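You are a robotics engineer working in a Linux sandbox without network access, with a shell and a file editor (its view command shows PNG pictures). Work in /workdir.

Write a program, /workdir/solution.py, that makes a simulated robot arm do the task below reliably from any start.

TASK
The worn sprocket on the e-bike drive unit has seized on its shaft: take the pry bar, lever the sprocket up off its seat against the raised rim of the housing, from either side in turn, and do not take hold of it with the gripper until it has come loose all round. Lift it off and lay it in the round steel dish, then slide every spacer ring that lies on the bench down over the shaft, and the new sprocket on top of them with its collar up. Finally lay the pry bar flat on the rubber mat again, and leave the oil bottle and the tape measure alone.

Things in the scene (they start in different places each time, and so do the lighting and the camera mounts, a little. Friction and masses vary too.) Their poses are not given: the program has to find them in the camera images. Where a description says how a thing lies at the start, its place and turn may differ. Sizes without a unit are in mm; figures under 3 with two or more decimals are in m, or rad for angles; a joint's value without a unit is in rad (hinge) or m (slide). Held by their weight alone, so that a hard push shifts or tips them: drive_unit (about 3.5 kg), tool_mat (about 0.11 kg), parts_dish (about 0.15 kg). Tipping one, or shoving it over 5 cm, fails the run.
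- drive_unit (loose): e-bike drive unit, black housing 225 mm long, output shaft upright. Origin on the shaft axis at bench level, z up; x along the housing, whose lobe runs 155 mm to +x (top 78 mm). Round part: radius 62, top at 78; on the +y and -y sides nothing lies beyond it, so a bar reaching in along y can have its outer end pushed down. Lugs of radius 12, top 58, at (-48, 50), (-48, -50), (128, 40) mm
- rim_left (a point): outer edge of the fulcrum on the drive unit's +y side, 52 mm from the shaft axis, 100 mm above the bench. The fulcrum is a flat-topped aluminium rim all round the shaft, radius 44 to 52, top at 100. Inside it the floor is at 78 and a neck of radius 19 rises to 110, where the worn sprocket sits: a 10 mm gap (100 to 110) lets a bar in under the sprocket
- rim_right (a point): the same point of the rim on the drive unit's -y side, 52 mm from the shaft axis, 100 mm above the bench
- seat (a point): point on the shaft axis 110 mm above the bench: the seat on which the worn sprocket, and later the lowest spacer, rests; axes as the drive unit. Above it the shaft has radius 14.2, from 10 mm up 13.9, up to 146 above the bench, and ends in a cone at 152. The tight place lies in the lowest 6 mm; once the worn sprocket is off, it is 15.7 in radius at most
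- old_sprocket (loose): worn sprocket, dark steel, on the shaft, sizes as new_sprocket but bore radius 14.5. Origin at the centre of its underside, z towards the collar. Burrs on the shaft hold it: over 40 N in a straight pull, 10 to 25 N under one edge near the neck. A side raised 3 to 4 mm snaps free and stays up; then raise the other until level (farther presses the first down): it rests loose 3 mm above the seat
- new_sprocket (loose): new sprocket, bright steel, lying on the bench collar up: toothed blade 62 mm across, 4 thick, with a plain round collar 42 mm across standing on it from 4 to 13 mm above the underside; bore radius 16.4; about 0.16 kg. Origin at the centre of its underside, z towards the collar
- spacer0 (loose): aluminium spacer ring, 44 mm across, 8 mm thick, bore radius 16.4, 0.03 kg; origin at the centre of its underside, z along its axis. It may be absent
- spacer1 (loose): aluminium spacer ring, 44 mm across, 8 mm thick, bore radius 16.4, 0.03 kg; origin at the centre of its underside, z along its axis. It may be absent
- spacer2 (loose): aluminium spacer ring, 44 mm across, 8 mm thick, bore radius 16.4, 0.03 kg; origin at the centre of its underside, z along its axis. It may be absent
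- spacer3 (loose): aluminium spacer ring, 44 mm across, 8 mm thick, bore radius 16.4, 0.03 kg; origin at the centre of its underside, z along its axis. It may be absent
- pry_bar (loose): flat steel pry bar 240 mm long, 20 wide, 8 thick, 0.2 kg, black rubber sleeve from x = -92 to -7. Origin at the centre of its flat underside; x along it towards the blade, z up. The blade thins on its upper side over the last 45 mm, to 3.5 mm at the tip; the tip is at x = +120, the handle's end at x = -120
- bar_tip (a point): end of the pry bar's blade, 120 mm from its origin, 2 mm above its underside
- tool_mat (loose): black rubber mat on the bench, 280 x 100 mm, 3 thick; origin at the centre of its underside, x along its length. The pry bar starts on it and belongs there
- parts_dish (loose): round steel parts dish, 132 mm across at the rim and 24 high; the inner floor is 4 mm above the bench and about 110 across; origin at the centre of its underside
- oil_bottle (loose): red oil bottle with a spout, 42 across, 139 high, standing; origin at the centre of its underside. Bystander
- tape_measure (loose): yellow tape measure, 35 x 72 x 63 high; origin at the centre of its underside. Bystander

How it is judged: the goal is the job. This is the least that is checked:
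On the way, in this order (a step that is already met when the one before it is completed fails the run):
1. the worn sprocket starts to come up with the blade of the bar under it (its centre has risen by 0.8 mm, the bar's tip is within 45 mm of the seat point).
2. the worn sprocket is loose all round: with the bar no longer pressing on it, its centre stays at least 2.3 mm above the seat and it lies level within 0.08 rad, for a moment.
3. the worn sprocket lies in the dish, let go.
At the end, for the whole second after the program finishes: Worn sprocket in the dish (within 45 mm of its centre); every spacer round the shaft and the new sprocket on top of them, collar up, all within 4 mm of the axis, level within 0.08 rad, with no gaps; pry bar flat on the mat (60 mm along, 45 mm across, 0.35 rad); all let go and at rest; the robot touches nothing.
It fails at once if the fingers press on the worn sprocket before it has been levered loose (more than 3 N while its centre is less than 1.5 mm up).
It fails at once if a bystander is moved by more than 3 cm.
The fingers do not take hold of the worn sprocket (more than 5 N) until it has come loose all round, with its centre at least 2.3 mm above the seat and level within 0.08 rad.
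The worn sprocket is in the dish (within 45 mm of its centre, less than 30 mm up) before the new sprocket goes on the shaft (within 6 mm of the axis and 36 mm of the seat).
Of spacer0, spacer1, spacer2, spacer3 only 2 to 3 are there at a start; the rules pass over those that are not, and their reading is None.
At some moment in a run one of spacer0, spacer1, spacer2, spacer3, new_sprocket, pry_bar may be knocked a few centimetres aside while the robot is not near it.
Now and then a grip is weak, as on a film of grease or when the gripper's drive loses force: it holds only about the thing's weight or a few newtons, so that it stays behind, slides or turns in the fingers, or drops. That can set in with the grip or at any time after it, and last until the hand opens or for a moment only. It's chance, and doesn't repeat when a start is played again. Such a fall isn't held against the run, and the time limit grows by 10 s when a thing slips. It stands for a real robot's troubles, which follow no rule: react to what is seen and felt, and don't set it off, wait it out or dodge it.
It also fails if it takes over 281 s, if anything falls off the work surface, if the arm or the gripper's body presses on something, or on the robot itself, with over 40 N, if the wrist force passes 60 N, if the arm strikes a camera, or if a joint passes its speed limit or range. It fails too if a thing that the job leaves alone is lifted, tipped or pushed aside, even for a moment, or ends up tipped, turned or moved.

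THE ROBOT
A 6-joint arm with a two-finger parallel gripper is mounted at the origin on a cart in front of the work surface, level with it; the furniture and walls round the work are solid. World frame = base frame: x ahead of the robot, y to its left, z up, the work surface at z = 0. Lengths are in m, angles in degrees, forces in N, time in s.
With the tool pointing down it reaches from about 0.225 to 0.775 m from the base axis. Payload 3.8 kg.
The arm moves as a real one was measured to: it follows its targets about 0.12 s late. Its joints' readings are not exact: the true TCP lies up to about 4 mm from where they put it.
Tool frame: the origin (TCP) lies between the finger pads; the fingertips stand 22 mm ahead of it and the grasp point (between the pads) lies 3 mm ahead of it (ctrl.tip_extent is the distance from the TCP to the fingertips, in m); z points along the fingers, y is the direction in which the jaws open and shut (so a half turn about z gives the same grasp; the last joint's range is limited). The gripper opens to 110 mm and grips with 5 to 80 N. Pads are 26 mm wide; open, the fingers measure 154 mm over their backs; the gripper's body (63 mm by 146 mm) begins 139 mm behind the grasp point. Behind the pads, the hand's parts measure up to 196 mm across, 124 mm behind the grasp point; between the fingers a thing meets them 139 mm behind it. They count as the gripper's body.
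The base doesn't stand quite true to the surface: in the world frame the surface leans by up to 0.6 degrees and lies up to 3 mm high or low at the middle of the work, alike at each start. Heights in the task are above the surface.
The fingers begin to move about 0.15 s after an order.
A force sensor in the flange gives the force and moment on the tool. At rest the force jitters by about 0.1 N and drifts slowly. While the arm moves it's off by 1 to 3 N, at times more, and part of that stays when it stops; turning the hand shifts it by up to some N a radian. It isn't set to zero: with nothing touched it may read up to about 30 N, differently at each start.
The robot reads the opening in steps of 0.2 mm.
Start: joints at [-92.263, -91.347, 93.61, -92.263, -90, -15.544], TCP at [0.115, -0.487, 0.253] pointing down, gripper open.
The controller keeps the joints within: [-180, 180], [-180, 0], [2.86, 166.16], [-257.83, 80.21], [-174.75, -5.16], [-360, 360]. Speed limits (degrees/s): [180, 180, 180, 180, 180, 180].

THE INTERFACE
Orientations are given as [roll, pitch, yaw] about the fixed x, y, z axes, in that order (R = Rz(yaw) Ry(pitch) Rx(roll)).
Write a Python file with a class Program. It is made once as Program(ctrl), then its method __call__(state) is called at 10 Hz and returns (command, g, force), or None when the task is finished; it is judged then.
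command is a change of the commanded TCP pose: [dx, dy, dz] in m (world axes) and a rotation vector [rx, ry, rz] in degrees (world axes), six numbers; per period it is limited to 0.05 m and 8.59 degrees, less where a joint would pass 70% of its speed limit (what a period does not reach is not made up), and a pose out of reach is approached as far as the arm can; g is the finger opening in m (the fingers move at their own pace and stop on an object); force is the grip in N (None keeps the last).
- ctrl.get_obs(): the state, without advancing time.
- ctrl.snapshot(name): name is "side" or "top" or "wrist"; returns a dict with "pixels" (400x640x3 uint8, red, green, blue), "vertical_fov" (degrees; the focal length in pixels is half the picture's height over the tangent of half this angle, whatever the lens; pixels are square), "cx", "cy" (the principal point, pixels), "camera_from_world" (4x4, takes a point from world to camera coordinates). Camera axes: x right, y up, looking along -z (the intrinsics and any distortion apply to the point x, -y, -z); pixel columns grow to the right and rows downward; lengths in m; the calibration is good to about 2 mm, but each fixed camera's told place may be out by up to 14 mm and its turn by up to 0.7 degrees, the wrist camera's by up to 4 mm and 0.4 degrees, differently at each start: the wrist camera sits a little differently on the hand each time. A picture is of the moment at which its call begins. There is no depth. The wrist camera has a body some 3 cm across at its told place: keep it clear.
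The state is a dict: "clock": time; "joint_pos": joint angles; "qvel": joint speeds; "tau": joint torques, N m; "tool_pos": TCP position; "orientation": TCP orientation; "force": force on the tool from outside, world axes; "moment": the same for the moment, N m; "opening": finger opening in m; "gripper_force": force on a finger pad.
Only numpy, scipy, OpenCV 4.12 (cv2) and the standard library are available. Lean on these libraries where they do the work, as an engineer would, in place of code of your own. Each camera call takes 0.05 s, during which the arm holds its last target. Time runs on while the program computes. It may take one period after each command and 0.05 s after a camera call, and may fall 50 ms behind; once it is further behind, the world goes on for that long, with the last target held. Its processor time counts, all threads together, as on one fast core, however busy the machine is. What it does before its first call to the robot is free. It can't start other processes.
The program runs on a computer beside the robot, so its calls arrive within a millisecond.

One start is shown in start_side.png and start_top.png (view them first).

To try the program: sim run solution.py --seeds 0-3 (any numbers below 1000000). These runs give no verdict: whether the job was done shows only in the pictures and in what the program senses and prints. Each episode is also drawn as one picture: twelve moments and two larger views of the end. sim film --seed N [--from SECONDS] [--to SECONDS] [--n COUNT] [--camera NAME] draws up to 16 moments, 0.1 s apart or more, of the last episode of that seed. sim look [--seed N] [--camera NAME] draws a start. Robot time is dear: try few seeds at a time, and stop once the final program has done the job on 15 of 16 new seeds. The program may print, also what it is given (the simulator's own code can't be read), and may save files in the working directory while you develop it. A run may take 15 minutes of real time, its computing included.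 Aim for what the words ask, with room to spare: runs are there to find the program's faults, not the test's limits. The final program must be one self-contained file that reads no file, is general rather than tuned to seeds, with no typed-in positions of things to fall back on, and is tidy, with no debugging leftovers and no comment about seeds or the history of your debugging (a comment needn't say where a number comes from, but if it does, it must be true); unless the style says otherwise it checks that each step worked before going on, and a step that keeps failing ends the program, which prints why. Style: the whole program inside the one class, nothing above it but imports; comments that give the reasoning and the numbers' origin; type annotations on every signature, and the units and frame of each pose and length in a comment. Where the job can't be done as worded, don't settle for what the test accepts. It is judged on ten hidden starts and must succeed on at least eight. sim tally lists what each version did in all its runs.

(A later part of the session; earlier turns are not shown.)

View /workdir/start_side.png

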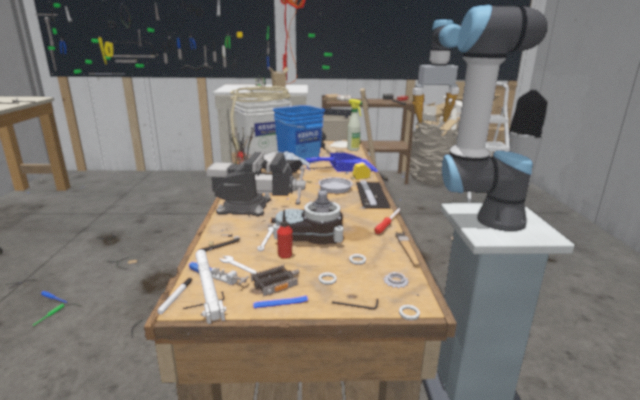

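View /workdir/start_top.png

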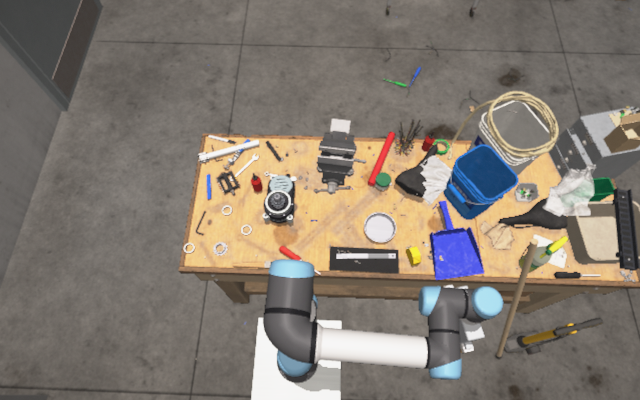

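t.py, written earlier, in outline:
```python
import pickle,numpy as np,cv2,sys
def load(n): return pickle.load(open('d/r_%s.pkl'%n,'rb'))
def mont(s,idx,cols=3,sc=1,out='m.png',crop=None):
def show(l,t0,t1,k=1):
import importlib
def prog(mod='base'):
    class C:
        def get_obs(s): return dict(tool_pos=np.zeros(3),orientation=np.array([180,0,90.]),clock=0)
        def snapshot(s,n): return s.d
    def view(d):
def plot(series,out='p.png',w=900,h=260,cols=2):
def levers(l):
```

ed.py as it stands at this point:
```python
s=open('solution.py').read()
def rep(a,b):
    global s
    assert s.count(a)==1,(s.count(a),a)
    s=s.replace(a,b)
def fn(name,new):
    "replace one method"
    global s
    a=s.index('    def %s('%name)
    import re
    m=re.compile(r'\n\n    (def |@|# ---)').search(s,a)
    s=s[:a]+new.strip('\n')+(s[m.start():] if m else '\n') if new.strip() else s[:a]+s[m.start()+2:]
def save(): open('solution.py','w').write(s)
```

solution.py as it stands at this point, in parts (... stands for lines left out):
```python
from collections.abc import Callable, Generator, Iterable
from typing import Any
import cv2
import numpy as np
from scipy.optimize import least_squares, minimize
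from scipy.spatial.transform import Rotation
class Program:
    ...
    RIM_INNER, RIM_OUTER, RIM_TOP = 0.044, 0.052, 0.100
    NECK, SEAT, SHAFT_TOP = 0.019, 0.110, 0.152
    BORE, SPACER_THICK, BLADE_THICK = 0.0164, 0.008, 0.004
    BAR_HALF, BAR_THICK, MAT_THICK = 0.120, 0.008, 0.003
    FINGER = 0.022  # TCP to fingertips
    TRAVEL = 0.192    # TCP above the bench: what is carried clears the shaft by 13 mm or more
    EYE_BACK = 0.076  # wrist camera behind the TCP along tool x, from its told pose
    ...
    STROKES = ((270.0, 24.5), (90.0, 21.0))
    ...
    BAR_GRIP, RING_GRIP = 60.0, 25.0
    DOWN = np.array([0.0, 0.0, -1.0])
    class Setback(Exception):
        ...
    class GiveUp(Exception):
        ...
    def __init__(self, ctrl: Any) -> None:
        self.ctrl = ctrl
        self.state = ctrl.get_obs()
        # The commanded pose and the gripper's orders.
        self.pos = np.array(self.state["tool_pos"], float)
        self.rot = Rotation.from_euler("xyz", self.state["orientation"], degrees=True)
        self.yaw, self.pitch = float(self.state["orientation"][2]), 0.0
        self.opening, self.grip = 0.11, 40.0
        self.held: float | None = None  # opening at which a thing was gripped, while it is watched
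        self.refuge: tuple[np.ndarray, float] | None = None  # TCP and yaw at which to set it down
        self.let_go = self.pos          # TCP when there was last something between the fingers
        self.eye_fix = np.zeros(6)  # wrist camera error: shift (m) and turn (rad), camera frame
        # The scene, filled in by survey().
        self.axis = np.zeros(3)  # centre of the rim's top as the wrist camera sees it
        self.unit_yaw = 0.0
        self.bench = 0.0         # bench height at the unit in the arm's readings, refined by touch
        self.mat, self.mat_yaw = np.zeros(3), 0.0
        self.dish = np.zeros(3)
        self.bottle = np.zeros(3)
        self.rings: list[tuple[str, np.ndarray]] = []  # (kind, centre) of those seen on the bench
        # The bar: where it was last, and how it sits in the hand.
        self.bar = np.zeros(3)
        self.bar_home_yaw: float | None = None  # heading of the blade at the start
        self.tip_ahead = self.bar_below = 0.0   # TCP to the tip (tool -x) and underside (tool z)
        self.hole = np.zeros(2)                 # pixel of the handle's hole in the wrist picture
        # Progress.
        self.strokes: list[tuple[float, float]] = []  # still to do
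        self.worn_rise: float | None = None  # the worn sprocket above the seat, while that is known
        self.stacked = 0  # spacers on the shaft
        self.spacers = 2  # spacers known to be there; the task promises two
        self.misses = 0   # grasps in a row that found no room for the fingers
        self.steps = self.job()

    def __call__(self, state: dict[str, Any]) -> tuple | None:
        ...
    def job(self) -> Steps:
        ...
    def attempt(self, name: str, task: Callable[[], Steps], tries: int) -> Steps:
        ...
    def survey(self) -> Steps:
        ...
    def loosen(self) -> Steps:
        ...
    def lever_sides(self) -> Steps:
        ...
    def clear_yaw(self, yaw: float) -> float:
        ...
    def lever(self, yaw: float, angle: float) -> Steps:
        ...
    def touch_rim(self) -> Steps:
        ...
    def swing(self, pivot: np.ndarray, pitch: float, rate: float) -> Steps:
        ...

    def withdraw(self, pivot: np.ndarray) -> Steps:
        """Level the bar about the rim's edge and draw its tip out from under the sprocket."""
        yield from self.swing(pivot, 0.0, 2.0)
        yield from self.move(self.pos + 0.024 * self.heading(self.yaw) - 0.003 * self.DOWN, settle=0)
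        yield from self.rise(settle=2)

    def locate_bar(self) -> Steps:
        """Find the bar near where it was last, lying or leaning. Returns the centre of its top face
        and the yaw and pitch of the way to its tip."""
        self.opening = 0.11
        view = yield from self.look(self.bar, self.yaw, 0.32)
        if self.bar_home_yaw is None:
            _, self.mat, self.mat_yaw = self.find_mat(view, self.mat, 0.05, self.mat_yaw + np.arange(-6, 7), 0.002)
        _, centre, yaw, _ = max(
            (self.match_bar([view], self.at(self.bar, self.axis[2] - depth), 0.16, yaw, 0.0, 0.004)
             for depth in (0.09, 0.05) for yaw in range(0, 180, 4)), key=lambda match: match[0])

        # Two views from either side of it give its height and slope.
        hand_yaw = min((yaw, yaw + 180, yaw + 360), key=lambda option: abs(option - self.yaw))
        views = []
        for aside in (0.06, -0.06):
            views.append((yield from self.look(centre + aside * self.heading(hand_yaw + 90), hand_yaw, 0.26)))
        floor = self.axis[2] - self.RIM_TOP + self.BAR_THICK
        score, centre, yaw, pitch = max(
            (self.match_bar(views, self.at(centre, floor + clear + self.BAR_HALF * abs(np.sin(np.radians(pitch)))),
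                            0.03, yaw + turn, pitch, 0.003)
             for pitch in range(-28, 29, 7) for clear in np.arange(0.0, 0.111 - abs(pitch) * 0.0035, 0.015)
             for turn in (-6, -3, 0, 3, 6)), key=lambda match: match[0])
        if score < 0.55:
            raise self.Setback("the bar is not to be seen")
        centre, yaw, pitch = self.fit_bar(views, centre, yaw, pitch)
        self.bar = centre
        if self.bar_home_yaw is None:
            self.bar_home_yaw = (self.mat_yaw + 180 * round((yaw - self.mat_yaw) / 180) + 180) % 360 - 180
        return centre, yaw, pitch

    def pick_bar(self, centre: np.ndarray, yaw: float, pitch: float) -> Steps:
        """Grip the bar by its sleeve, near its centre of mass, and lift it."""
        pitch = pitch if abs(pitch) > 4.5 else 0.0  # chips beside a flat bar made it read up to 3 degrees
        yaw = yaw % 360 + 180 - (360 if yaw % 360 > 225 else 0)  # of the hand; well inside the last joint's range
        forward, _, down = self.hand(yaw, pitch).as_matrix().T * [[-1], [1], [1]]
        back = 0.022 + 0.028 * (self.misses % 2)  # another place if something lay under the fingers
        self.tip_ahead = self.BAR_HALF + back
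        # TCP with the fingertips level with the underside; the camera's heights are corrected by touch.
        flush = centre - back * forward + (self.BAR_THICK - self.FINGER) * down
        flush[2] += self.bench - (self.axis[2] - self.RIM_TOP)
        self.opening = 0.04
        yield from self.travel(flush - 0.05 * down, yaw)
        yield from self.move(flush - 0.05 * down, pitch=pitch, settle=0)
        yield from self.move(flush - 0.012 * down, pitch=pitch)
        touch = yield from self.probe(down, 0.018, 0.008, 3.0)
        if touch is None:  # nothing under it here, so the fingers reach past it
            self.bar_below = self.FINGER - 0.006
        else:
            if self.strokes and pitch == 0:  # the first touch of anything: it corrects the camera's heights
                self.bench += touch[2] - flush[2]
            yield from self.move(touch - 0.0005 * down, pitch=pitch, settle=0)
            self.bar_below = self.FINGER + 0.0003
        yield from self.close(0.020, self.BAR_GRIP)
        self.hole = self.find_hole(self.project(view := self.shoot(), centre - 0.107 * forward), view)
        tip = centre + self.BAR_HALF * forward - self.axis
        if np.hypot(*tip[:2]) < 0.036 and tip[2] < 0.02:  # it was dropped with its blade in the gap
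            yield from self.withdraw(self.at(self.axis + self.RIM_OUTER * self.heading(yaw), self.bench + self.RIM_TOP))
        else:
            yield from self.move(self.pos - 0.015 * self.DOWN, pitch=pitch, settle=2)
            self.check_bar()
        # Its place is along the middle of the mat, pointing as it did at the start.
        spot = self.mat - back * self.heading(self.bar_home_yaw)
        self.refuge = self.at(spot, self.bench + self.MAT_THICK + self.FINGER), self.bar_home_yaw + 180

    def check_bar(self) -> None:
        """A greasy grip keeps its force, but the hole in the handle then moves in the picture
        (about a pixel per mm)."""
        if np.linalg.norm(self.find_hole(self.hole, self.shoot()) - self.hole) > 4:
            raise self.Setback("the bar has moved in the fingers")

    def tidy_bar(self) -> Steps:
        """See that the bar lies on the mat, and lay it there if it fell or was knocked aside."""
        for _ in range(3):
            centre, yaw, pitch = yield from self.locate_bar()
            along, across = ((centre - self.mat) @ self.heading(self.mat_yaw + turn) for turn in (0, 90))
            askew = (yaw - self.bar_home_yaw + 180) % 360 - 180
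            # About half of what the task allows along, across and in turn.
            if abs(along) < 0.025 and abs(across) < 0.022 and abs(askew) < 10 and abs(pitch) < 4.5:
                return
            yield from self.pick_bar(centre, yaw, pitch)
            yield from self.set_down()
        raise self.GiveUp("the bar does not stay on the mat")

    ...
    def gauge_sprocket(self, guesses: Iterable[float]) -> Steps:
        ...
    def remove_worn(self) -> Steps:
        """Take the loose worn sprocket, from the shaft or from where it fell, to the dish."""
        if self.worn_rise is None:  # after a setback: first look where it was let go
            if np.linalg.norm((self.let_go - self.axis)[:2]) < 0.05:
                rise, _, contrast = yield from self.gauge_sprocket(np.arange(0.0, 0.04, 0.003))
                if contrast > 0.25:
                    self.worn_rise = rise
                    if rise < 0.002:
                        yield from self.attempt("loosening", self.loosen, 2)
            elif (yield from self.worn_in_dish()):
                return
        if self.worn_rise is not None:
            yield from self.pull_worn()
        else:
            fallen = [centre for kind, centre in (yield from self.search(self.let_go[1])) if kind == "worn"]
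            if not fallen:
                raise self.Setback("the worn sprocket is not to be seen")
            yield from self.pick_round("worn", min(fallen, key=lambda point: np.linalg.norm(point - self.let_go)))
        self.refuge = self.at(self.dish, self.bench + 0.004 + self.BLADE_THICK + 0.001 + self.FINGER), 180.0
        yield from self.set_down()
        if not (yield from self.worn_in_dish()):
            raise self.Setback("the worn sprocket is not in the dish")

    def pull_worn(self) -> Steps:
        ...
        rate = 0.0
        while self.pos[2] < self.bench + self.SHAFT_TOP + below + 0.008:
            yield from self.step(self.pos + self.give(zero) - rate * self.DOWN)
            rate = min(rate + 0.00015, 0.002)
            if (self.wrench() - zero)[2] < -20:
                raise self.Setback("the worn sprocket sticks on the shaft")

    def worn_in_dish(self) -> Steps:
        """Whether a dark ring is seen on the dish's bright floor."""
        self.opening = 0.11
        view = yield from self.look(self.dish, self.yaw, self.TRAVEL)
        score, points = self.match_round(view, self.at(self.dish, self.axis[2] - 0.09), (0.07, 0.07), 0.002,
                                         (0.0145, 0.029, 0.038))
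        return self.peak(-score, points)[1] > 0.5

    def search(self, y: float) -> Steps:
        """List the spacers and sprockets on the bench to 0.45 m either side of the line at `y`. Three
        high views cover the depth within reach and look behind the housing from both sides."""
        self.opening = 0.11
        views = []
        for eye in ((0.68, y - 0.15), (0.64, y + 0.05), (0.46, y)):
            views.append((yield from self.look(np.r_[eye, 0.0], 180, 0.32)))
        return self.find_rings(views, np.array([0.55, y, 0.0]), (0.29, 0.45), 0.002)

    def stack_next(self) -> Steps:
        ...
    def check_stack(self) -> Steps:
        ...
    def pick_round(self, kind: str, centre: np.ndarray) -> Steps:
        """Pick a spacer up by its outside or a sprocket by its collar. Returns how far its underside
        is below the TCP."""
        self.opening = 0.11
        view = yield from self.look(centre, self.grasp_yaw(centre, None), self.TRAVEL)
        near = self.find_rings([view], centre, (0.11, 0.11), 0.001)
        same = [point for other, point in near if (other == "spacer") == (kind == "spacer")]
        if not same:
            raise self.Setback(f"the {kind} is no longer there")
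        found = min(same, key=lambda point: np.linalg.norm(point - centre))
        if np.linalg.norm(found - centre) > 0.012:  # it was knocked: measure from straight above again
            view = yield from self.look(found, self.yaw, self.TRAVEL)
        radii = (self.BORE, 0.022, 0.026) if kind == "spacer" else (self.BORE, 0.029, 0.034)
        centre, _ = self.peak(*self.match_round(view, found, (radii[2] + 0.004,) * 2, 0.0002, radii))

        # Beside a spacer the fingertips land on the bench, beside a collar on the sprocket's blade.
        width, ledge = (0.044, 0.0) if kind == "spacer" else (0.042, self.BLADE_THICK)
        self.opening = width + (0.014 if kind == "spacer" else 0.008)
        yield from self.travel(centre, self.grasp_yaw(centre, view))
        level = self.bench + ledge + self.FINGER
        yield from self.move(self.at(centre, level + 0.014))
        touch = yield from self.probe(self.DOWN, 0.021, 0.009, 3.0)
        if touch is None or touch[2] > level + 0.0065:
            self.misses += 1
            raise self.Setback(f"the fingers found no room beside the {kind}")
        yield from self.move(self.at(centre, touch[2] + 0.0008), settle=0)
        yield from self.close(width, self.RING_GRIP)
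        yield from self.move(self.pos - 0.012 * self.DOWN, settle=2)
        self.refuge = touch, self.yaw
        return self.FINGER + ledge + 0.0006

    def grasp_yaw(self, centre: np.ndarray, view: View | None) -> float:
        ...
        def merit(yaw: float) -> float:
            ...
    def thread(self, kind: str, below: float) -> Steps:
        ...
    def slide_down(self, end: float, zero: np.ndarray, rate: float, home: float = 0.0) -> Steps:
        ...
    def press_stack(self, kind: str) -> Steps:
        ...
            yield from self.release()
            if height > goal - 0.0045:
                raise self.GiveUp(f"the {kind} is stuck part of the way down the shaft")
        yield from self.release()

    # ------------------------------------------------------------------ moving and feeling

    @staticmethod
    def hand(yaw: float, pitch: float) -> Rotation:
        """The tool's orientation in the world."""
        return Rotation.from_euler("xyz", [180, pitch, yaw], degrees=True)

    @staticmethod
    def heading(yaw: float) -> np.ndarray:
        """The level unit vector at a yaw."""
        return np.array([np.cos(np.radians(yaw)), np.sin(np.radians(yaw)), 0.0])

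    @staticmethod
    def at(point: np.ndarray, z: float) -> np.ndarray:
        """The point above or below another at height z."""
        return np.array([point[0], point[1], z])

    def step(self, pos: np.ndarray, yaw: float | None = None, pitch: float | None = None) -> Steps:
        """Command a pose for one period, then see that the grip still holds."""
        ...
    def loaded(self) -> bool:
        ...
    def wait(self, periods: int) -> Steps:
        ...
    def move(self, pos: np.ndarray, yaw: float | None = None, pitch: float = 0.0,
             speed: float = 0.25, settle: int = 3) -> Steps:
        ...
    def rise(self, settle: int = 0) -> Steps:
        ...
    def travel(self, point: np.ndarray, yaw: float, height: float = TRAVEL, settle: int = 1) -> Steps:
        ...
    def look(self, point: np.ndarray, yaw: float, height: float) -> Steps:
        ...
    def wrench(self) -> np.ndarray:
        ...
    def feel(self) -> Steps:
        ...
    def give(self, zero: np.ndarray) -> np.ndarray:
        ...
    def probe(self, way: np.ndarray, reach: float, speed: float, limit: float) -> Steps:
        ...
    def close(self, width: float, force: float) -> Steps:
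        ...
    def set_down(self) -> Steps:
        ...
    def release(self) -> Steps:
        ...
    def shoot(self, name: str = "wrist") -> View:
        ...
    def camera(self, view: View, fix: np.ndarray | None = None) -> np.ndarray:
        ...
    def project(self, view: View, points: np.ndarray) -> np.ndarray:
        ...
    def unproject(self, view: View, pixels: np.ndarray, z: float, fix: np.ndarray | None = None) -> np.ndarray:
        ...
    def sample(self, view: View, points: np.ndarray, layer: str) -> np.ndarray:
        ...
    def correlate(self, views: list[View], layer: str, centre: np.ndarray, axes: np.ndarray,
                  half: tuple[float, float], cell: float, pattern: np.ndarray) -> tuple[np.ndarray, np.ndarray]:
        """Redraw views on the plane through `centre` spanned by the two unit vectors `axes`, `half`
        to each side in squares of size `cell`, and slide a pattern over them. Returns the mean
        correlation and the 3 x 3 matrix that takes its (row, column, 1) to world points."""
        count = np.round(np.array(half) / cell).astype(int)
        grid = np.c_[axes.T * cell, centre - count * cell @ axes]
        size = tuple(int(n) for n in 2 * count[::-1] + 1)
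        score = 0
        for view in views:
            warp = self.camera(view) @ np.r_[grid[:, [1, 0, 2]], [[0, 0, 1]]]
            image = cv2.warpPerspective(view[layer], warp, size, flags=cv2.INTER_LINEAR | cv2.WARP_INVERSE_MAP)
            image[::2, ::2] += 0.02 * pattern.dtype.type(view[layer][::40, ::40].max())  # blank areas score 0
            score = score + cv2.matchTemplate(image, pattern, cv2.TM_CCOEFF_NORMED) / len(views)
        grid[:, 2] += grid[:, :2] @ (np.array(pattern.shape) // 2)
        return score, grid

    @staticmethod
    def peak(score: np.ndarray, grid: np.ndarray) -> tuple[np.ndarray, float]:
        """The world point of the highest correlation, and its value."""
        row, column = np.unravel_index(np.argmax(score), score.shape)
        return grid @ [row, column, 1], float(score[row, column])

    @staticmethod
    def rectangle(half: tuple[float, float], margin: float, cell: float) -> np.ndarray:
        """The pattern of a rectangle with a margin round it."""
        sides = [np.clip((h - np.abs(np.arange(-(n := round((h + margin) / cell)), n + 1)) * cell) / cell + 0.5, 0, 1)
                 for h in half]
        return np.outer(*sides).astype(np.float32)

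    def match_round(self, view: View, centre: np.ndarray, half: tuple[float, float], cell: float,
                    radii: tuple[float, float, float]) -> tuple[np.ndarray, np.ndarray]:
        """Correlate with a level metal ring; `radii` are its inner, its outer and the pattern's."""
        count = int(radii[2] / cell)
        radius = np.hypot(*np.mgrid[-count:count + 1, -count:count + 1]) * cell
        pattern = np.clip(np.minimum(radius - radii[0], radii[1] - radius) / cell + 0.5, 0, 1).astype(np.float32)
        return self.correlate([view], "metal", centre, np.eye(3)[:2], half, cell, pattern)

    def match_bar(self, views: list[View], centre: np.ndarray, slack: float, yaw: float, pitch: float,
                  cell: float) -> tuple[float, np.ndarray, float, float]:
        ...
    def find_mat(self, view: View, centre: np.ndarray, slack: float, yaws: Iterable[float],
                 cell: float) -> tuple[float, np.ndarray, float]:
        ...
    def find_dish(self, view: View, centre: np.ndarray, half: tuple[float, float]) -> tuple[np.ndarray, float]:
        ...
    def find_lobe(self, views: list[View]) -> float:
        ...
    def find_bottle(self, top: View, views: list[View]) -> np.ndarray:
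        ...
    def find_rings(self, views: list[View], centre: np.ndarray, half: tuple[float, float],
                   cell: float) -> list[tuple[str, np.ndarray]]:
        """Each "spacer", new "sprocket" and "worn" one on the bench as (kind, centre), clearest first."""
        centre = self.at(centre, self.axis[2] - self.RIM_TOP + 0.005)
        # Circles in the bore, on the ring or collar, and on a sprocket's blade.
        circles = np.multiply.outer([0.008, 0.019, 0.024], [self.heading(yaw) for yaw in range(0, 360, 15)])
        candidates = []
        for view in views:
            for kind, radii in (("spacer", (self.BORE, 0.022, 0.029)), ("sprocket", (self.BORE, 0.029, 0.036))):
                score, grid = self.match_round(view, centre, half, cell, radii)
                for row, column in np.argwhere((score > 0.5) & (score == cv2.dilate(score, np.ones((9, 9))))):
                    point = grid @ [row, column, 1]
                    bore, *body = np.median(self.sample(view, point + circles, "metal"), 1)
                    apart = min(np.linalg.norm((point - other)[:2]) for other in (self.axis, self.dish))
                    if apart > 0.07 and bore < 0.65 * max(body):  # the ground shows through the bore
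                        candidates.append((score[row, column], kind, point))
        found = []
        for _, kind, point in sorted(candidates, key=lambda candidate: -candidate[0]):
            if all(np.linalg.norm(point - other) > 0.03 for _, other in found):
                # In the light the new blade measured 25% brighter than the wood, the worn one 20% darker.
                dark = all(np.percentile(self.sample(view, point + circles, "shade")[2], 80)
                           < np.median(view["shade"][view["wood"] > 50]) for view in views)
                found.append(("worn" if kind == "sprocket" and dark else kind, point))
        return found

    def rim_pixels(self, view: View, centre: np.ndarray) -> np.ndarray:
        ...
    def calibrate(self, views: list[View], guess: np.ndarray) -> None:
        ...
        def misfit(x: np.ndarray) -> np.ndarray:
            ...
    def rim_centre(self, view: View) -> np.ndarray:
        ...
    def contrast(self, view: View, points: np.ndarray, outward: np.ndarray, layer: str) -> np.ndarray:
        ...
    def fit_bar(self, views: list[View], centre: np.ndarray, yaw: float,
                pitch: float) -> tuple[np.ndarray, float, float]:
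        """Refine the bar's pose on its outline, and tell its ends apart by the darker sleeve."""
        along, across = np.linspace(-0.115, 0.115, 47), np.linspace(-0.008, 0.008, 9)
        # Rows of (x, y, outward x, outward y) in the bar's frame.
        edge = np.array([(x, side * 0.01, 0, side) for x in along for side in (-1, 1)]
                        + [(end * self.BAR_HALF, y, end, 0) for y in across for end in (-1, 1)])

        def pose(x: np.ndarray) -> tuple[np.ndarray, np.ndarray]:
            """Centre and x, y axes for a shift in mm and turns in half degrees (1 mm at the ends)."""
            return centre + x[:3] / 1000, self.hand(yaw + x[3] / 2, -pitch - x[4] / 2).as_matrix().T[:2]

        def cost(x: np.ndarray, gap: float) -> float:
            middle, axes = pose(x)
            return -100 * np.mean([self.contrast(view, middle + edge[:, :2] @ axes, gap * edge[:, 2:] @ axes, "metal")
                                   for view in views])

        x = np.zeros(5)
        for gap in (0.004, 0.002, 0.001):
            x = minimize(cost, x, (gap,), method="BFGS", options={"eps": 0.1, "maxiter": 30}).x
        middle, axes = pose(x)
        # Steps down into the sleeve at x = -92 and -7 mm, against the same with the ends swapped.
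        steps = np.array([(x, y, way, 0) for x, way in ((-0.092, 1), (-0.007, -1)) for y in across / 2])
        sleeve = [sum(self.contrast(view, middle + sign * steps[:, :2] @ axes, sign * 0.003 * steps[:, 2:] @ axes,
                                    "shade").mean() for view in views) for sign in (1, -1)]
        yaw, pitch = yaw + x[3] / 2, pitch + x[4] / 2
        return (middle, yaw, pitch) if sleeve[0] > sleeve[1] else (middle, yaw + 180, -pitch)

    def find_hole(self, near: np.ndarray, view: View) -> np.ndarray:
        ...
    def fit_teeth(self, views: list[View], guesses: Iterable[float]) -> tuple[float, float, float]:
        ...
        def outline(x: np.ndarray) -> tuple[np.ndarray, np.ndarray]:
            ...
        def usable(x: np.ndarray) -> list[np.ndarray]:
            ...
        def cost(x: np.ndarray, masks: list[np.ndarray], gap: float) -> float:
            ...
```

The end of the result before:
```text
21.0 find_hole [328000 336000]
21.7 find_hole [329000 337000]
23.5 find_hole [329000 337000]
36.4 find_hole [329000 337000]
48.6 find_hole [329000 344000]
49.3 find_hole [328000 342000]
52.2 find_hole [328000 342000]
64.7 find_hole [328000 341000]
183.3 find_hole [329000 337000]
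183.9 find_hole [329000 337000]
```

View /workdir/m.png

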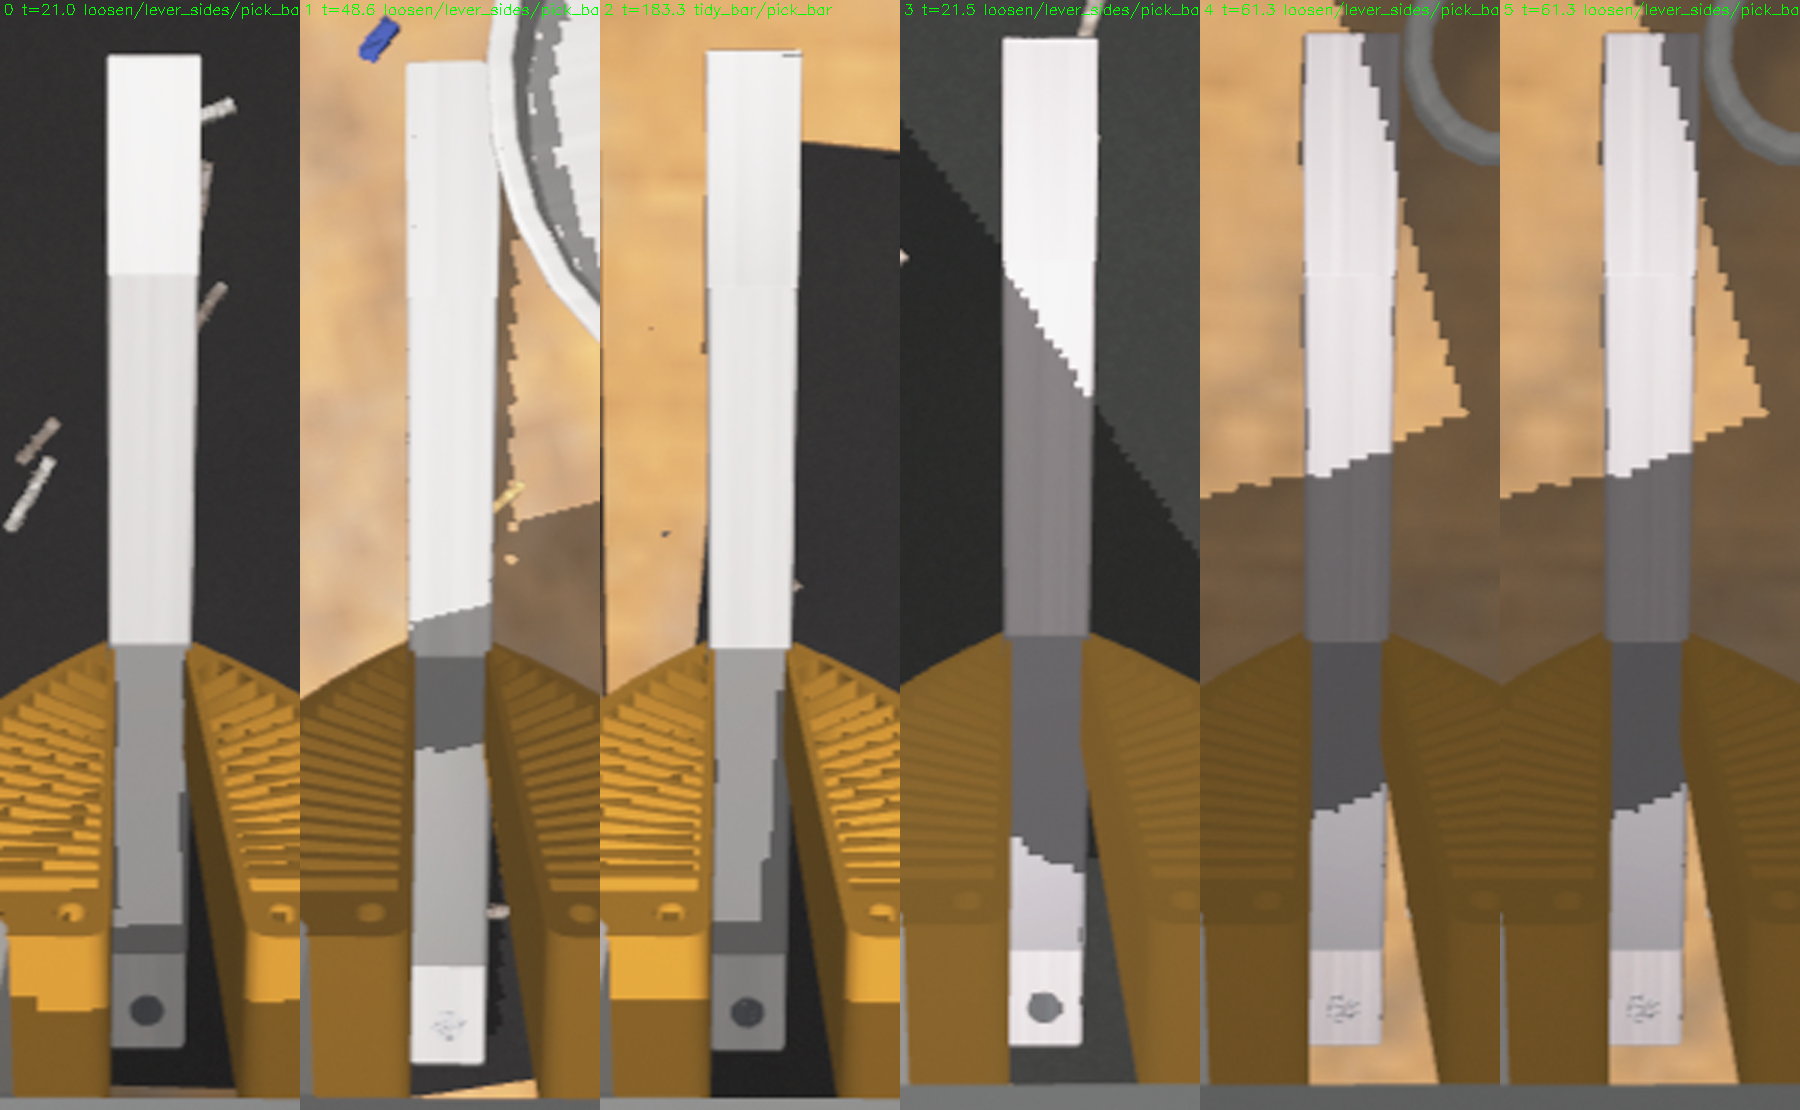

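```bash
cd /workdir; cat > off3.py <<'E'
from t import *
import glob
p,view=prog('solution')
names=sys.argv[1:]
for mode in ('lin','sqrt'):
  T=[];F=[];B=[];K=[]
  for n in names:
    l,s=load(n)
    for i,d in enumerate(s):
        if not any(k in d['tag'] for k in('pick_round','search','locate_bar')): continue
        v=view(d); p.axis=d['axis']; p.dish=np.array([9,9,0]); c=np.linalg.inv(v['told'])[:3,3]; c[2]=p.axis[2]-.095
        if 'locate_bar' in d['tag']:
            if mode=='sqrt': v['metal']=np.sqrt(v['metal']+20)
            c[2]+=.005; m=max((p.match_bar([v],c,.1,y,0,.004) for y in range(0,180,3)),key=lambda m:m[0]); B.append(round(m[0],2)); continue
        half=(.11,.11) if 'pick' in d['tag'] else (.2,.45)
        found=p.find_rings([v],c,half,.002)
        if mode=='sqrt': v['metal']=np.sqrt(v['metal']+20)
        sc={}
        for kind,radii in (("spacer", (p.BORE, 0.022, 0.029)), ("sprocket", (p.BORE, 0.029, 0.036))): sc[kind]=p.match_round(v,c,half,.002,radii)
        for k,pt in found:
            r=[]
            for kk,(score,grid) in sc.items():
                ij=np.round(np.linalg.solve(grid[:2,:2],pt[:2]-grid[:2,2])).astype(int); w=score[max(ij[0]-2,0):ij[0]+3,max(ij[1]-2,0):ij[1]+3]; r.append(w.max() if w.size else 0)
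            if 'pick' in d['tag'] and np.linalg.norm(pt-c)<.02: T.append(round(float(max(r)),2))
            K.append(round(float((r[0]-r[1])*(1 if k=='spacer' else -1)),2))
        for kk,(score,grid) in sc.items():
            ij=np.mgrid[:score.shape[0],:score.shape[1]].reshape(2,-1); P=(grid@np.r_[ij,np.ones((1,ij.shape[1]))]).T; ok=(P[:,0]>.3)&(P[:,0]<.82)&(np.linalg.norm(P-p.axis,axis=1)>.12)
            for k,pt in found: ok&=np.linalg.norm(P-pt,axis=1)>.03
            j=np.argmax(score.ravel()*ok); F.append((round(float(score.ravel()[j]),2),n,i,kk[:3],tuple(P[j,:2].round(2).tolist())))
  print(mode,'close',sorted(T)[:10],'\n kind margin',sorted(K)[:8],'\n bar',sorted(B)[:10],'\n false',sorted(F)[::-1][:12])
E
python3 off3.py 05397 01423 00406 04823 12168
```

```text
lin close [0.82, 0.82, 0.83, 0.89, 0.9, 0.9, 0.9, 0.91, 0.91, 0.92] 
 kind margin [0.16, 0.25, 0.32, 0.32, 0.33, 0.34, 0.34, 0.35] 
 bar [0.4, 0.66, 0.7, 0.72, 0.75, 0.76, 0.77, 0.8, 0.81, 0.82] 
 false [(0.46, '00406', 35, 'spr', (0.56, 0.17)), (0.46, '00406', 34, 'spr', (0.56, 0.17)), (0.46, '00406', 31, 'spr', (0.56, 0.17)), (0.46, '00406', 30, 'spr', (0.56, 0.17)), (0.46, '00406', 29, 'spr', (0.56, 0.17)), (0.46, '00406', 27, 'spr', (0.56, 0.17)), (0.46, '00406', 26, 'spr', (0.56, 0.17)), (0.46, '00406', 25, 'spr', (0.56, 0.17)), (0.45, '05397', 26, 'spr', (0.54, 0.04)), (0.45, '04823', 33, 'spr', (0.56, 0.09)), (0.45, '04823', 26, 'spr', (0.56, 0.09)), (0.45, '00406', 36, 'spr', (0.56, 0.17))]
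sqrt close [0.83, 0.83, 0.83, 0.89, 0.9, 0.9, 0.9, 0.9, 0.91, 0.92] 
 kind margin [0.16, 0.24, 0.3, 0.32, 0.32, 0.33, 0.33, 0.34] 
 bar [0.41, 0.71, 0.74, 0.75, 0.78, 0.78, 0.8, 0.81, 0.82, 0.82] 
 false [(0.46, '04823', 26, 'spr', (0.56, 0.09)), (0.46, '00406', 34, 'spr', (0.56, 0.17)), (0.46, '00406', 30, 'spr', (0.56, 0.17)), (0.46, '00406', 29, 'spr', (0.56, 0.17)), (0.46, '00406', 26, 'spr', (0.56, 0.17)), (0.45, '04823', 33, 'spr', (0.56, 0.09)), (0.45, '00406', 36, 'spr', (0.56, 0.17)), (0.45, '00406', 35, 'spr', (0.56, 0.17)), (0.45, '00406', 31, 'spr', (0.56, 0.17)), (0.45, '00406', 27, 'spr', (0.56, 0.17)), (0.45, '00406', 25, 'spr', (0.56, 0.17)), (0.44, '12168', 20, 'spr', (0.53, -0.17))]
```

```bash
cd /workdir; python3 - <<'E'
from t import *
p,view=prog('solution'); S=[]
for n in '05397 01423 00406 04823 12168'.split():
    l,s=load(n)
    for i,d in enumerate(s):
        if 'locate_bar' in d['tag']:
            v=view(d); p.axis=d['axis']; c=np.linalg.inv(v['told'])[:3,3]; c[2]=p.axis[2]-.09
            m=max((p.match_bar([v],c,.1,y,0,.004) for y in range(0,180,3)),key=lambda m:m[0])
            if m[0]<.73: print(n,i,m); S.append(d)
mont(S,range(len(S)),2)
E
```

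View /workdir/m.png

```text
00406 14 (0.40147659182548523, array([ 0.52 , -0.044,  0.007]), 174, 0)
04823 7 (0.7211112976074219, array([ 0.43 , -0.279,  0.009]), 96, 0)
04823 8 (0.7036229372024536, array([ 0.426, -0.28 ,  0.009]), 96, 0)
04823 17 (0.6605050563812256, array([0.442, 0.306, 0.009]), 93, 0)
```

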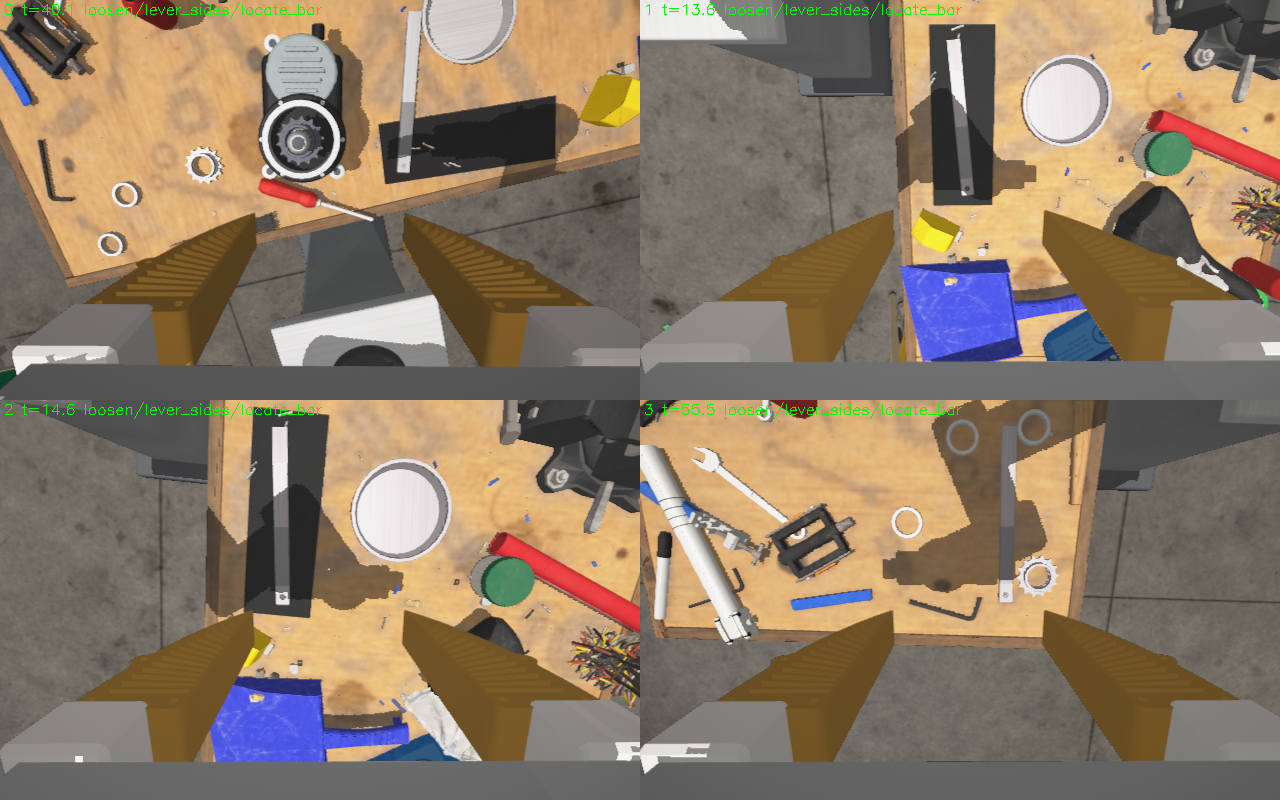

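```bash
cd /workdir; python3 - <<'E'
from ed import *
fn('locate_bar','''
    def locate_bar(self) -> Steps:
        """Find the bar near where it was last, lying or leaning. Returns the centre of its top face
        and the yaw and pitch of the way to its tip."""
        self.opening = 0.11
        # The picture is short along tool x, so after a miss the hand is turned for the next.
        view = yield from self.look(self.bar, (270, 180)[self.misses % 2] if self.misses else self.yaw, 0.32)
        score, mat, mat_yaw = self.find_mat(view, self.mat, 0.05, self.mat_yaw + np.arange(-10, 11), 0.002)
        if score > 0.75:  # the mat is in view
            self.mat, self.mat_yaw = mat, mat_yaw
        floor = self.axis[2] - self.RIM_TOP + self.BAR_THICK  # the top of a bar lying on the bench
        _, centre, yaw, _ = max((self.match_bar([view], self.at(self.bar, floor + lift), 0.22, yaw, 0.0, 0.004)
                                 for lift in (0.0, 0.045) for yaw in range(0, 180, 4)), key=lambda match: match[0])

        # Two views from either side of it give its height and slope.
        hand_yaw = min((yaw, yaw + 180, yaw + 360), key=lambda option: abs(option - self.yaw))
        views = []
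        for aside in (0.06, -0.06):
            views.append((yield from self.look(centre + aside * self.heading(hand_yaw + 90), hand_yaw, 0.26)))
        # (pitch, height of the middle above the floor), with its lower end anywhere up to the rim's height.
        poses = [(pitch, self.BAR_HALF * abs(np.sin(np.radians(pitch))) + clear) for pitch in range(-28, 29, 7)
                 for clear in np.arange(0.0, 0.111 - abs(pitch) * 0.0035, 0.015)]
        score, centre, yaw, pitch = max(
            (self.match_bar(views, self.at(centre, floor + lift), 0.03, yaw + turn, pitch, 0.003)
             for pitch, lift in poses for turn in (-6, -3, 0, 3, 6)), key=lambda match: match[0])
        if score < 0.5:
            self.misses += 1
            raise self.Setback("the bar is not to be seen")
        self.bar, yaw, pitch = self.fit_bar(views, centre, yaw, pitch)
        if not self.bar_seen:  # from now on the mat's yaw is the way the blade pointed at the start
            self.bar_seen = True
            self.mat_yaw = self.wrap(self.mat_yaw + 180 * round((yaw - self.mat_yaw) / 180))
        return self.bar, yaw, pitch
''')
rep("        self.bar_home_yaw: float | None = None  # heading of the blade at the start\n","        self.bar_seen = False\n")
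rep("        self.hole = np.zeros(2)                 # pixel of the handle's hole in the wrist picture\n","        self.hole: np.ndarray | None = None     # pixel of the handle's hole in the wrist picture\n")
rep("spot = self.mat - back * self.heading(self.bar_home_yaw)","spot = self.mat - back * self.heading(self.mat_yaw)")
rep("self.FINGER), self.bar_home_yaw + 180","self.FINGER), self.mat_yaw + 180")
rep("askew = (yaw - self.bar_home_yaw + 180) % 360 - 180","askew = self.wrap(yaw - self.mat_yaw)")
rep("yaw = yaw % 360 + 180 - (360 if yaw % 360 > 225 else 0)  # of the hand; well inside the last joint's range","yaw = self.wrap(yaw - 45) + 225  # now the hand's: 45 to 405, well inside the last joint's range")
rep("        forward, _, down = self.hand(yaw, pitch).as_matrix().T * [[-1], [1], [1]]\n","        tool_x, _, down = self.hand(yaw, pitch).as_matrix().T\n        forward = -tool_x\n")
rep("        self.hole = self.find_hole(self.project(view := self.shoot(), centre - 0.107 * forward), view)\n","""        view = self.shoot()
        self.hole = self.find_hole(view, self.project(view, centre - 0.107 * forward), 0.25)
""")
fn('check_bar','''
    def check_bar(self) -> None:
        """A greasy grip may keep its force, but the hole in the handle then moves in the picture,
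        about a pixel per mm. (On a bar that has fallen upside down the hole hardly shows.)"""
        if self.hole is not None:
            hole = self.find_hole(self.shoot(), self.hole, 0.0)
            if hole is None or np.linalg.norm(hole - self.hole) > 4:
                raise self.Setback("the bar has moved in the fingers")
''')
fn('find_hole','''
    def find_hole(self, view: View, near: np.ndarray, least: float) -> np.ndarray | None:
        """The pixel of the hole in the bar's handle near a given pixel: a spot 9 pixels across that is
        at least `least` darker than all round it, which neither a shadow's edge nor a dark band is."""
        shade = cv2.GaussianBlur(view["shade"], (0, 0), 1.5)
        spot = cv2.erode(shade, cv2.circle(np.zeros((15, 15), np.uint8), (7, 7), 7, 1)) - shade
        column, row = np.clip(np.round(near).astype(int) - (6, 14), 0, (627, 371))
        _, depth, _, pixel = cv2.minMaxLoc(spot[row:row + 29, column:column + 13])
        return np.add(pixel, (column, row)) if depth > least else None
''')
rep('''    @staticmethod
    def at(point''','''    @staticmethod
    def wrap(angle: float) -> float:
        """The same angle, between -180 and 180."""
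        return (angle + 180) % 360 - 180

    @staticmethod
    def at(point''')
fn('worn_in_dish','''
    def worn_in_dish(self) -> Steps:
        """Whether a dark ring is seen on the dish's bright floor. Taking the median over rays from its
        centre makes the edge of a shadow harmless."""
        self.opening = 0.11
        view = yield from self.look(self.dish, self.yaw, self.TRAVEL)
        x, y = np.mgrid[-0.03:0.031:0.003, -0.03:0.031:0.003].reshape(2, -1, 1)
        centres = self.at(self.dish, self.axis[2] - self.RIM_TOP + 0.01) + np.stack([x, y, 0 * x], -1)
        rays = np.array([self.heading(yaw) for yaw in range(0, 360, 15)])
        bore, blade, floor = (self.sample(view, centres + radius * rays, "shade") for radius in (0.009, 0.023, 0.036))
        return np.median(np.minimum(bore, floor) - blade, 1).max() > 0.15
''')
rep("(score > 0.5) & (score","(score > 0.57) & (score")
rep('''        if not same:
''','''        if not same:
            self.misses += 1
''')
rep('''                rise, _, contrast = yield from self.gauge_sprocket(np.arange(0.0, 0.04, 0.003))
                if contrast > 0.25:
                    self.worn_rise = rise
                    if rise < 0.002:
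''','''                rise, tilt, contrast = yield from self.gauge_sprocket(np.arange(0.0, 0.04, 0.003))
                if contrast > 0.3:  # it is on the shaft
                    self.worn_rise = rise
                    if rise < 0.002 or (rise < 0.004 and tilt > 0.05):  # and has caught again
''')
rep("sign * 0.003 * steps","sign * 0.005 * steps")
rep('''            image[::2, ::2] += 0.02 * pattern.dtype.type(view[layer][::40, ::40].max())  # blank areas score 0
''','''            image[::2, ::2] += 4  # a faint grain, so that blank areas score 0 rather than 0 / 0
''')
fn('rectangle','''
    def rectangle(half: tuple[float, float], margin: float, cell: float) -> np.ndarray:
        """The pattern of a rectangle with a margin round it, in squares of size `cell`."""
        sides = []
        for length in half:
            count = round((length + margin) / cell)
            sides.append(np.clip(length / cell - np.abs(np.arange(-count, count + 1)) + 0.5, 0, 1))
        return np.outer(*sides).astype(np.float32)
''')
rep("# the first touch of anything: it corrects the camera's heights","# no truer height is known yet than this touch gives")
rep("# grasps in a row that found no room for the fingers","# looks or grasps in a row that missed; each next try is varied")
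rep("back = 0.022 + 0.028 * (self.misses % 2)  # another place if something lay under the fingers","back = 0.022 + 0.028 * (self.misses % 2)  # behind its middle; elsewhere on the sleeve after a miss")
rep("# (pitch, height","# (pitch, height")
save()
E
python3 - <<'E'
from t import *
p,view=prog('solution')
def run(g):
    try:
        while True: next(g)
    except StopIteration as e: return e.value
rays = np.array([p.heading(yaw) for yaw in range(0, 360, 15)])
for n in '05397 01423 00406 04823 12168'.split():
    l,s=load(n)
    for i,d in enumerate(s):
        v=view(d); p.axis=d['axis']
        if 'in_dish' in d['tag']:
            c=np.linalg.inv(v['told'])[:3,3]; c[2]=p.axis[2]-.09
            x, y = np.mgrid[-0.03:0.031:0.003, -0.03:0.031:0.003].reshape(2, -1, 1); C=c+np.stack([x,y,0*x],-1)
            b,bl,f=(p.sample(v,C+r*rays,'shade') for r in(.009,.023,.036)); print(n,'dish',round(np.median(np.minimum(b,f)-bl,1).max(),2))
        if d['tag'].endswith('pick_bar'):
            print(n,'hole',[t for t in (0,.05,.1,.15,.2,.25,.3,.35,.4,.5) if p.find_hole(v,np.array([327,336]),t) is not None][-1])
l,s=load('01423'); g=[d for d in s if 'gauge' in d['tag']]; p.axis=g[0]['axis']
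e=[d for d in s if 'search' in d['tag']][:3]
l,s=load('05397');e=[d for d in s if 'search' in d['tag']]; p.axis=e[0]['axis']; print('empty shaft',p.fit_teeth([view(d) for d in e[3:5]],np.arange(0,.04,.003)))
E
sed -n 1,135p solution.py
```

```text
05397 hole 0.35
05397 hole 0.35
05397 dish 0.08
05397 dish 0.7
01423 hole 0.35
01423 hole 0.35
01423 dish 0.46
00406 hole 0.3
00406 hole 0
00406 dish 0.67
00406 hole 0.35
04823 hole 0.3
04823 hole 0.05
04823 dish 0.67
12168 hole 0.3
12168 dish 0.65
empty shaft (np.float64(0.01455436009793713), np.float64(0.00632459558159833), np.float64(0.11931739936870647))
from collections.abc import Callable, Generator, Iterable
from typing import Any

import cv2
import numpy as np
from scipy.optimize import least_squares, minimize
from scipy.spatial.transform import Rotation


class Program:
    """Lever the worn sprocket off the drive unit and fit the spacers and the new sprocket.

    Units and frames, wherever a comment does not say otherwise: points are [x, y, z] in m in the
    world (base) frame, lengths are in m, angles in degrees, forces in N. A yaw is a heading about
    world z. The hand's pose is (TCP point, yaw of tool x, pitch about tool y), fingers down at
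    pitch 0. The wrist camera sits on the tool's -x side; the bar is held with its blade on that
    side, so a positive pitch raises the blade.

    The job is one generator that yields a command every 0.1 s. The cameras say where things are;
    heights that matter are then found by touch, as the arm's readings are up to 4 mm out.
    """

    Steps = Generator[tuple, None, Any]  # yields commands, may return a result
    View = dict[str, Any]                # a picture's layers and its camera model

    # Sizes from the task description (m); heights are above the bench.
    RIM_INNER, RIM_OUTER, RIM_TOP = 0.044, 0.052, 0.100
    NECK, SEAT, SHAFT_TOP = 0.019, 0.110, 0.152
    BORE, SPACER_THICK, BLADE_THICK = 0.0164, 0.008, 0.004
    BAR_HALF, BAR_THICK, MAT_THICK = 0.120, 0.008, 0.003
    FINGER = 0.022  # TCP to fingertips

    TRAVEL = 0.192    # TCP above the bench: what is carried clears the shaft by 13 mm or more
    EYE_BACK = 0.076  # wrist camera behind the TCP along tool x, from its told pose
    # Lever angles. In trials the first side let go at 20 to 25 degrees and the second by 17; going
    # on did no harm up to 29, where the handle meets the bench. The first stroke is made on the
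    # unit's -y side: (hand yaw relative to the unit, angle).
    STROKES = ((270.0, 24.5), (90.0, 21.0))
    # Grips (N): firm for levering, light for the rings, into whose thin walls the pads would sink.
    BAR_GRIP, RING_GRIP = 60.0, 25.0
    DOWN = np.array([0.0, 0.0, -1.0])

    class Setback(Exception):
        """A step did not work and may be tried again."""

    class GiveUp(Exception):
        """The job cannot be finished."""

    def __init__(self, ctrl: Any) -> None:
        self.ctrl = ctrl
        self.state = ctrl.get_obs()
        # The commanded pose and the gripper's orders.
        self.pos = np.array(self.state["tool_pos"], float)
        self.rot = Rotation.from_euler("xyz", self.state["orientation"], degrees=True)
        self.yaw, self.pitch = float(self.state["orientation"][2]), 0.0
        self.opening, self.grip = 0.11, 40.0
        self.held: float | None = None  # opening at which a thing was gripped, while it is watched
        self.refuge: tuple[np.ndarray, float] | None = None  # TCP and yaw at which to set it down
        self.let_go = self.pos          # TCP when there was last something between the fingers
        self.eye_fix = np.zeros(6)  # wrist camera error: shift (m) and turn (rad), camera frame
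        # The scene, filled in by survey().
        self.axis = np.zeros(3)  # centre of the rim's top as the wrist camera sees it
        self.unit_yaw = 0.0
        self.bench = 0.0         # bench height at the unit in the arm's readings, refined by touch
        self.mat, self.mat_yaw = np.zeros(3), 0.0
        self.dish = np.zeros(3)
        self.bottle = np.zeros(3)
        self.rings: list[tuple[str, np.ndarray]] = []  # (kind, centre) of those seen on the bench
        # The bar: where it was last, and how it sits in the hand.
        self.bar = np.zeros(3)
        self.bar_seen = False
        self.tip_ahead = self.bar_below = 0.0   # TCP to the tip (tool -x) and underside (tool z)
        self.hole: np.ndarray | None = None     # pixel of the handle's hole in the wrist picture
        # Progress.
        self.strokes: list[tuple[float, float]] = []  # still to do
        self.worn_rise: float | None = None  # the worn sprocket above the seat, while that is known
        self.stacked = 0  # spacers on the shaft
        self.spacers = 2  # spacers known to be there; the task promises two
        self.misses = 0   # looks or grasps in a row that missed; each next try is varied
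        self.steps = self.job()

    def __call__(self, state: dict[str, Any]) -> tuple | None:
        self.state = state
        return next(self.steps, None)

    # ------------------------------------------------------------------ the job

    def job(self) -> Steps:
        """All the steps in order. The one hand must be free for the rings, so the bar goes back to
        its mat straight after the levering; last of all it is checked, and laid again if need be."""
        try:
            yield from self.attempt("survey", self.survey, 2)
            yield from self.attempt("loosening", self.loosen, 3)
            yield from self.attempt("worn sprocket", self.remove_worn, 5)
            while (yield from self.attempt("stacking", self.stack_next, 5)) == "spacer":
                pass
            yield from self.attempt("finished stack", self.check_stack, 2)
            yield from self.attempt("pry bar", self.tidy_bar, 4)
            print(f"Done: {self.stacked} spacers and the new sprocket are on the shaft.")
        except self.GiveUp as reason:
            print(f"Stopped: {reason}")
        yield from self.wait(3)

    def attempt(self, name: str, task: Callable[[], Steps], tries: int) -> Steps:
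        """Run a task until it works. After a setback, what is still in the fingers is set down in a
        safe place, and the task starts again from above with an empty hand."""
        for _ in range(tries):
            try:
                return (yield from task())
            except self.Setback as reason:
                print(f"{self.state['clock']:.0f} s, {name}: {reason}")
            self.held = None
            if self.refuge is not None and self.loaded():
                try:
                    yield from self.set_down()
                except self.Setback as reason:
                    print(f"{self.state['clock']:.0f} s, setting down: {reason}")
            yield from self.release()
        raise self.GiveUp(f"{name} failed {tries} times")

    def survey(self) -> Steps:
        """Find the fixed things: roughly with the top camera, then closely with the wrist camera."""
        top = self.shoot("top")
        # The search covers all of the surface ahead that the arm can reach.
        middle, half = np.array([0.55, 0.0, 0.0]), (0.35, 0.65)
        rim, rim_score = self.peak(*self.match_round(
            top, middle - self.RIM_TOP * self.DOWN, half, 0.002, (self.RIM_INNER, self.RIM_OUTER, 0.056)))
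        self.dish, dish_score = self.find_dish(top, middle, half)
        mat_score, self.mat, self.mat_yaw = self.find_mat(top, middle, 0.5, np.arange(0, 180, 5), 0.006)
        if min(rim_score, dish_score, mat_score) < 0.45:
            raise self.Setback("the top camera does not show the drive unit, the dish and the mat")

        # Seen from opposite sides and two heights, the rim calibrates the wrist camera's mounting.
        views = []
        for yaw, height in ((90, 0.32), (90, self.TRAVEL), (180, self.TRAVEL), (270, self.TRAVEL), (270, 0.32)):
```

```bash
cd /workdir; sed -i 's/0.107 \* forward), 0.25)/0.107 * forward), 0.18)/; s/- blade, 1).max() > 0.15/- blade, 1).max() > 0.25  # in trials 0.08 when empty, else 0.45 or more/' solution.py; cat solution.py harness.py > dev.py; time sim run dev.py --seeds 7,11,12,15
```

```text
seed 7: ran (133.32 s, 1.82 s of it while the program computed)
  peaks (forces smoothed over 0.04 s; joint_speed as a share of its limit): {'wrist_N': 21.02, 'joint_speed': 0.63}
  printed:
    log d/r_02858.pkl
    41 s, levering: the hand ran into something
    62 s, levering: the hand ran into something
    83 s, levering: the hand ran into something
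    103 s, levering: the hand ran into something
    124 s, levering: the hand ran into something
    Stopped: levering failed 5 times
seed 11: ran (214.96 s, 2.76 s of it while the program computed)
  peaks (forces smoothed over 0.04 s; joint_speed as a share of its limit): {'wrist_N': 14.31, 'joint_speed': 0.59}
  printed:
    log d/r_07944.pkl
    41 s, levering: the hand ran into something
    44 s, setting down: the hand ran into something
    58 s, levering: the hand ran into something
    60 s, setting down: the hand ran into something
    75 s, levering: the hand ran into something
    77 s, setting down: the hand ran into something
    106 s, levering: the hand ran into something
    169 s, spacer over the shaft: the grip has gone weak
    Done: 3 spacers and the new sprocket are on the shaft.
seed 12: ran (8.5 s)
  peaks (forces smoothed over 0.04 s; joint_speed as a share of its limit): {'wrist_N': 1.11, 'joint_speed': 0.45}
  printed:
    log d/r_04444.pkl
    7 s, survey: the hand ran into something
    7 s, survey: the top camera does not show the drive unit, the dish and the mat
    Stopped: survey failed 2 times
seed 15: ran (167.43 s, 0.93 s of it while the program computed)
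  peaks (forces smoothed over 0.04 s; joint_speed as a share of its limit): {'wrist_N': 48.5, 'joint_speed': 0.62}
  printed:
    log d/r_02161.pkl
    79 s, worn sprocket: the hand ran into something
    81 s, setting down: the hand ran into something
    Done: 3 spacers and the new sprocket are on the shaft.
seed 7 drawn, picture: /workdir/pics/film_21_7.png
seed 11 drawn, picture: /workdir/pics/film_21_11.png
seed 12 drawn, picture: /workdir/pics/film_21_12.png
seed 15 drawn, picture: /workdir/pics/film_21_15.png
4 run

real	11m13.145s
user	0m0.049s
sys	0m0.004s
```

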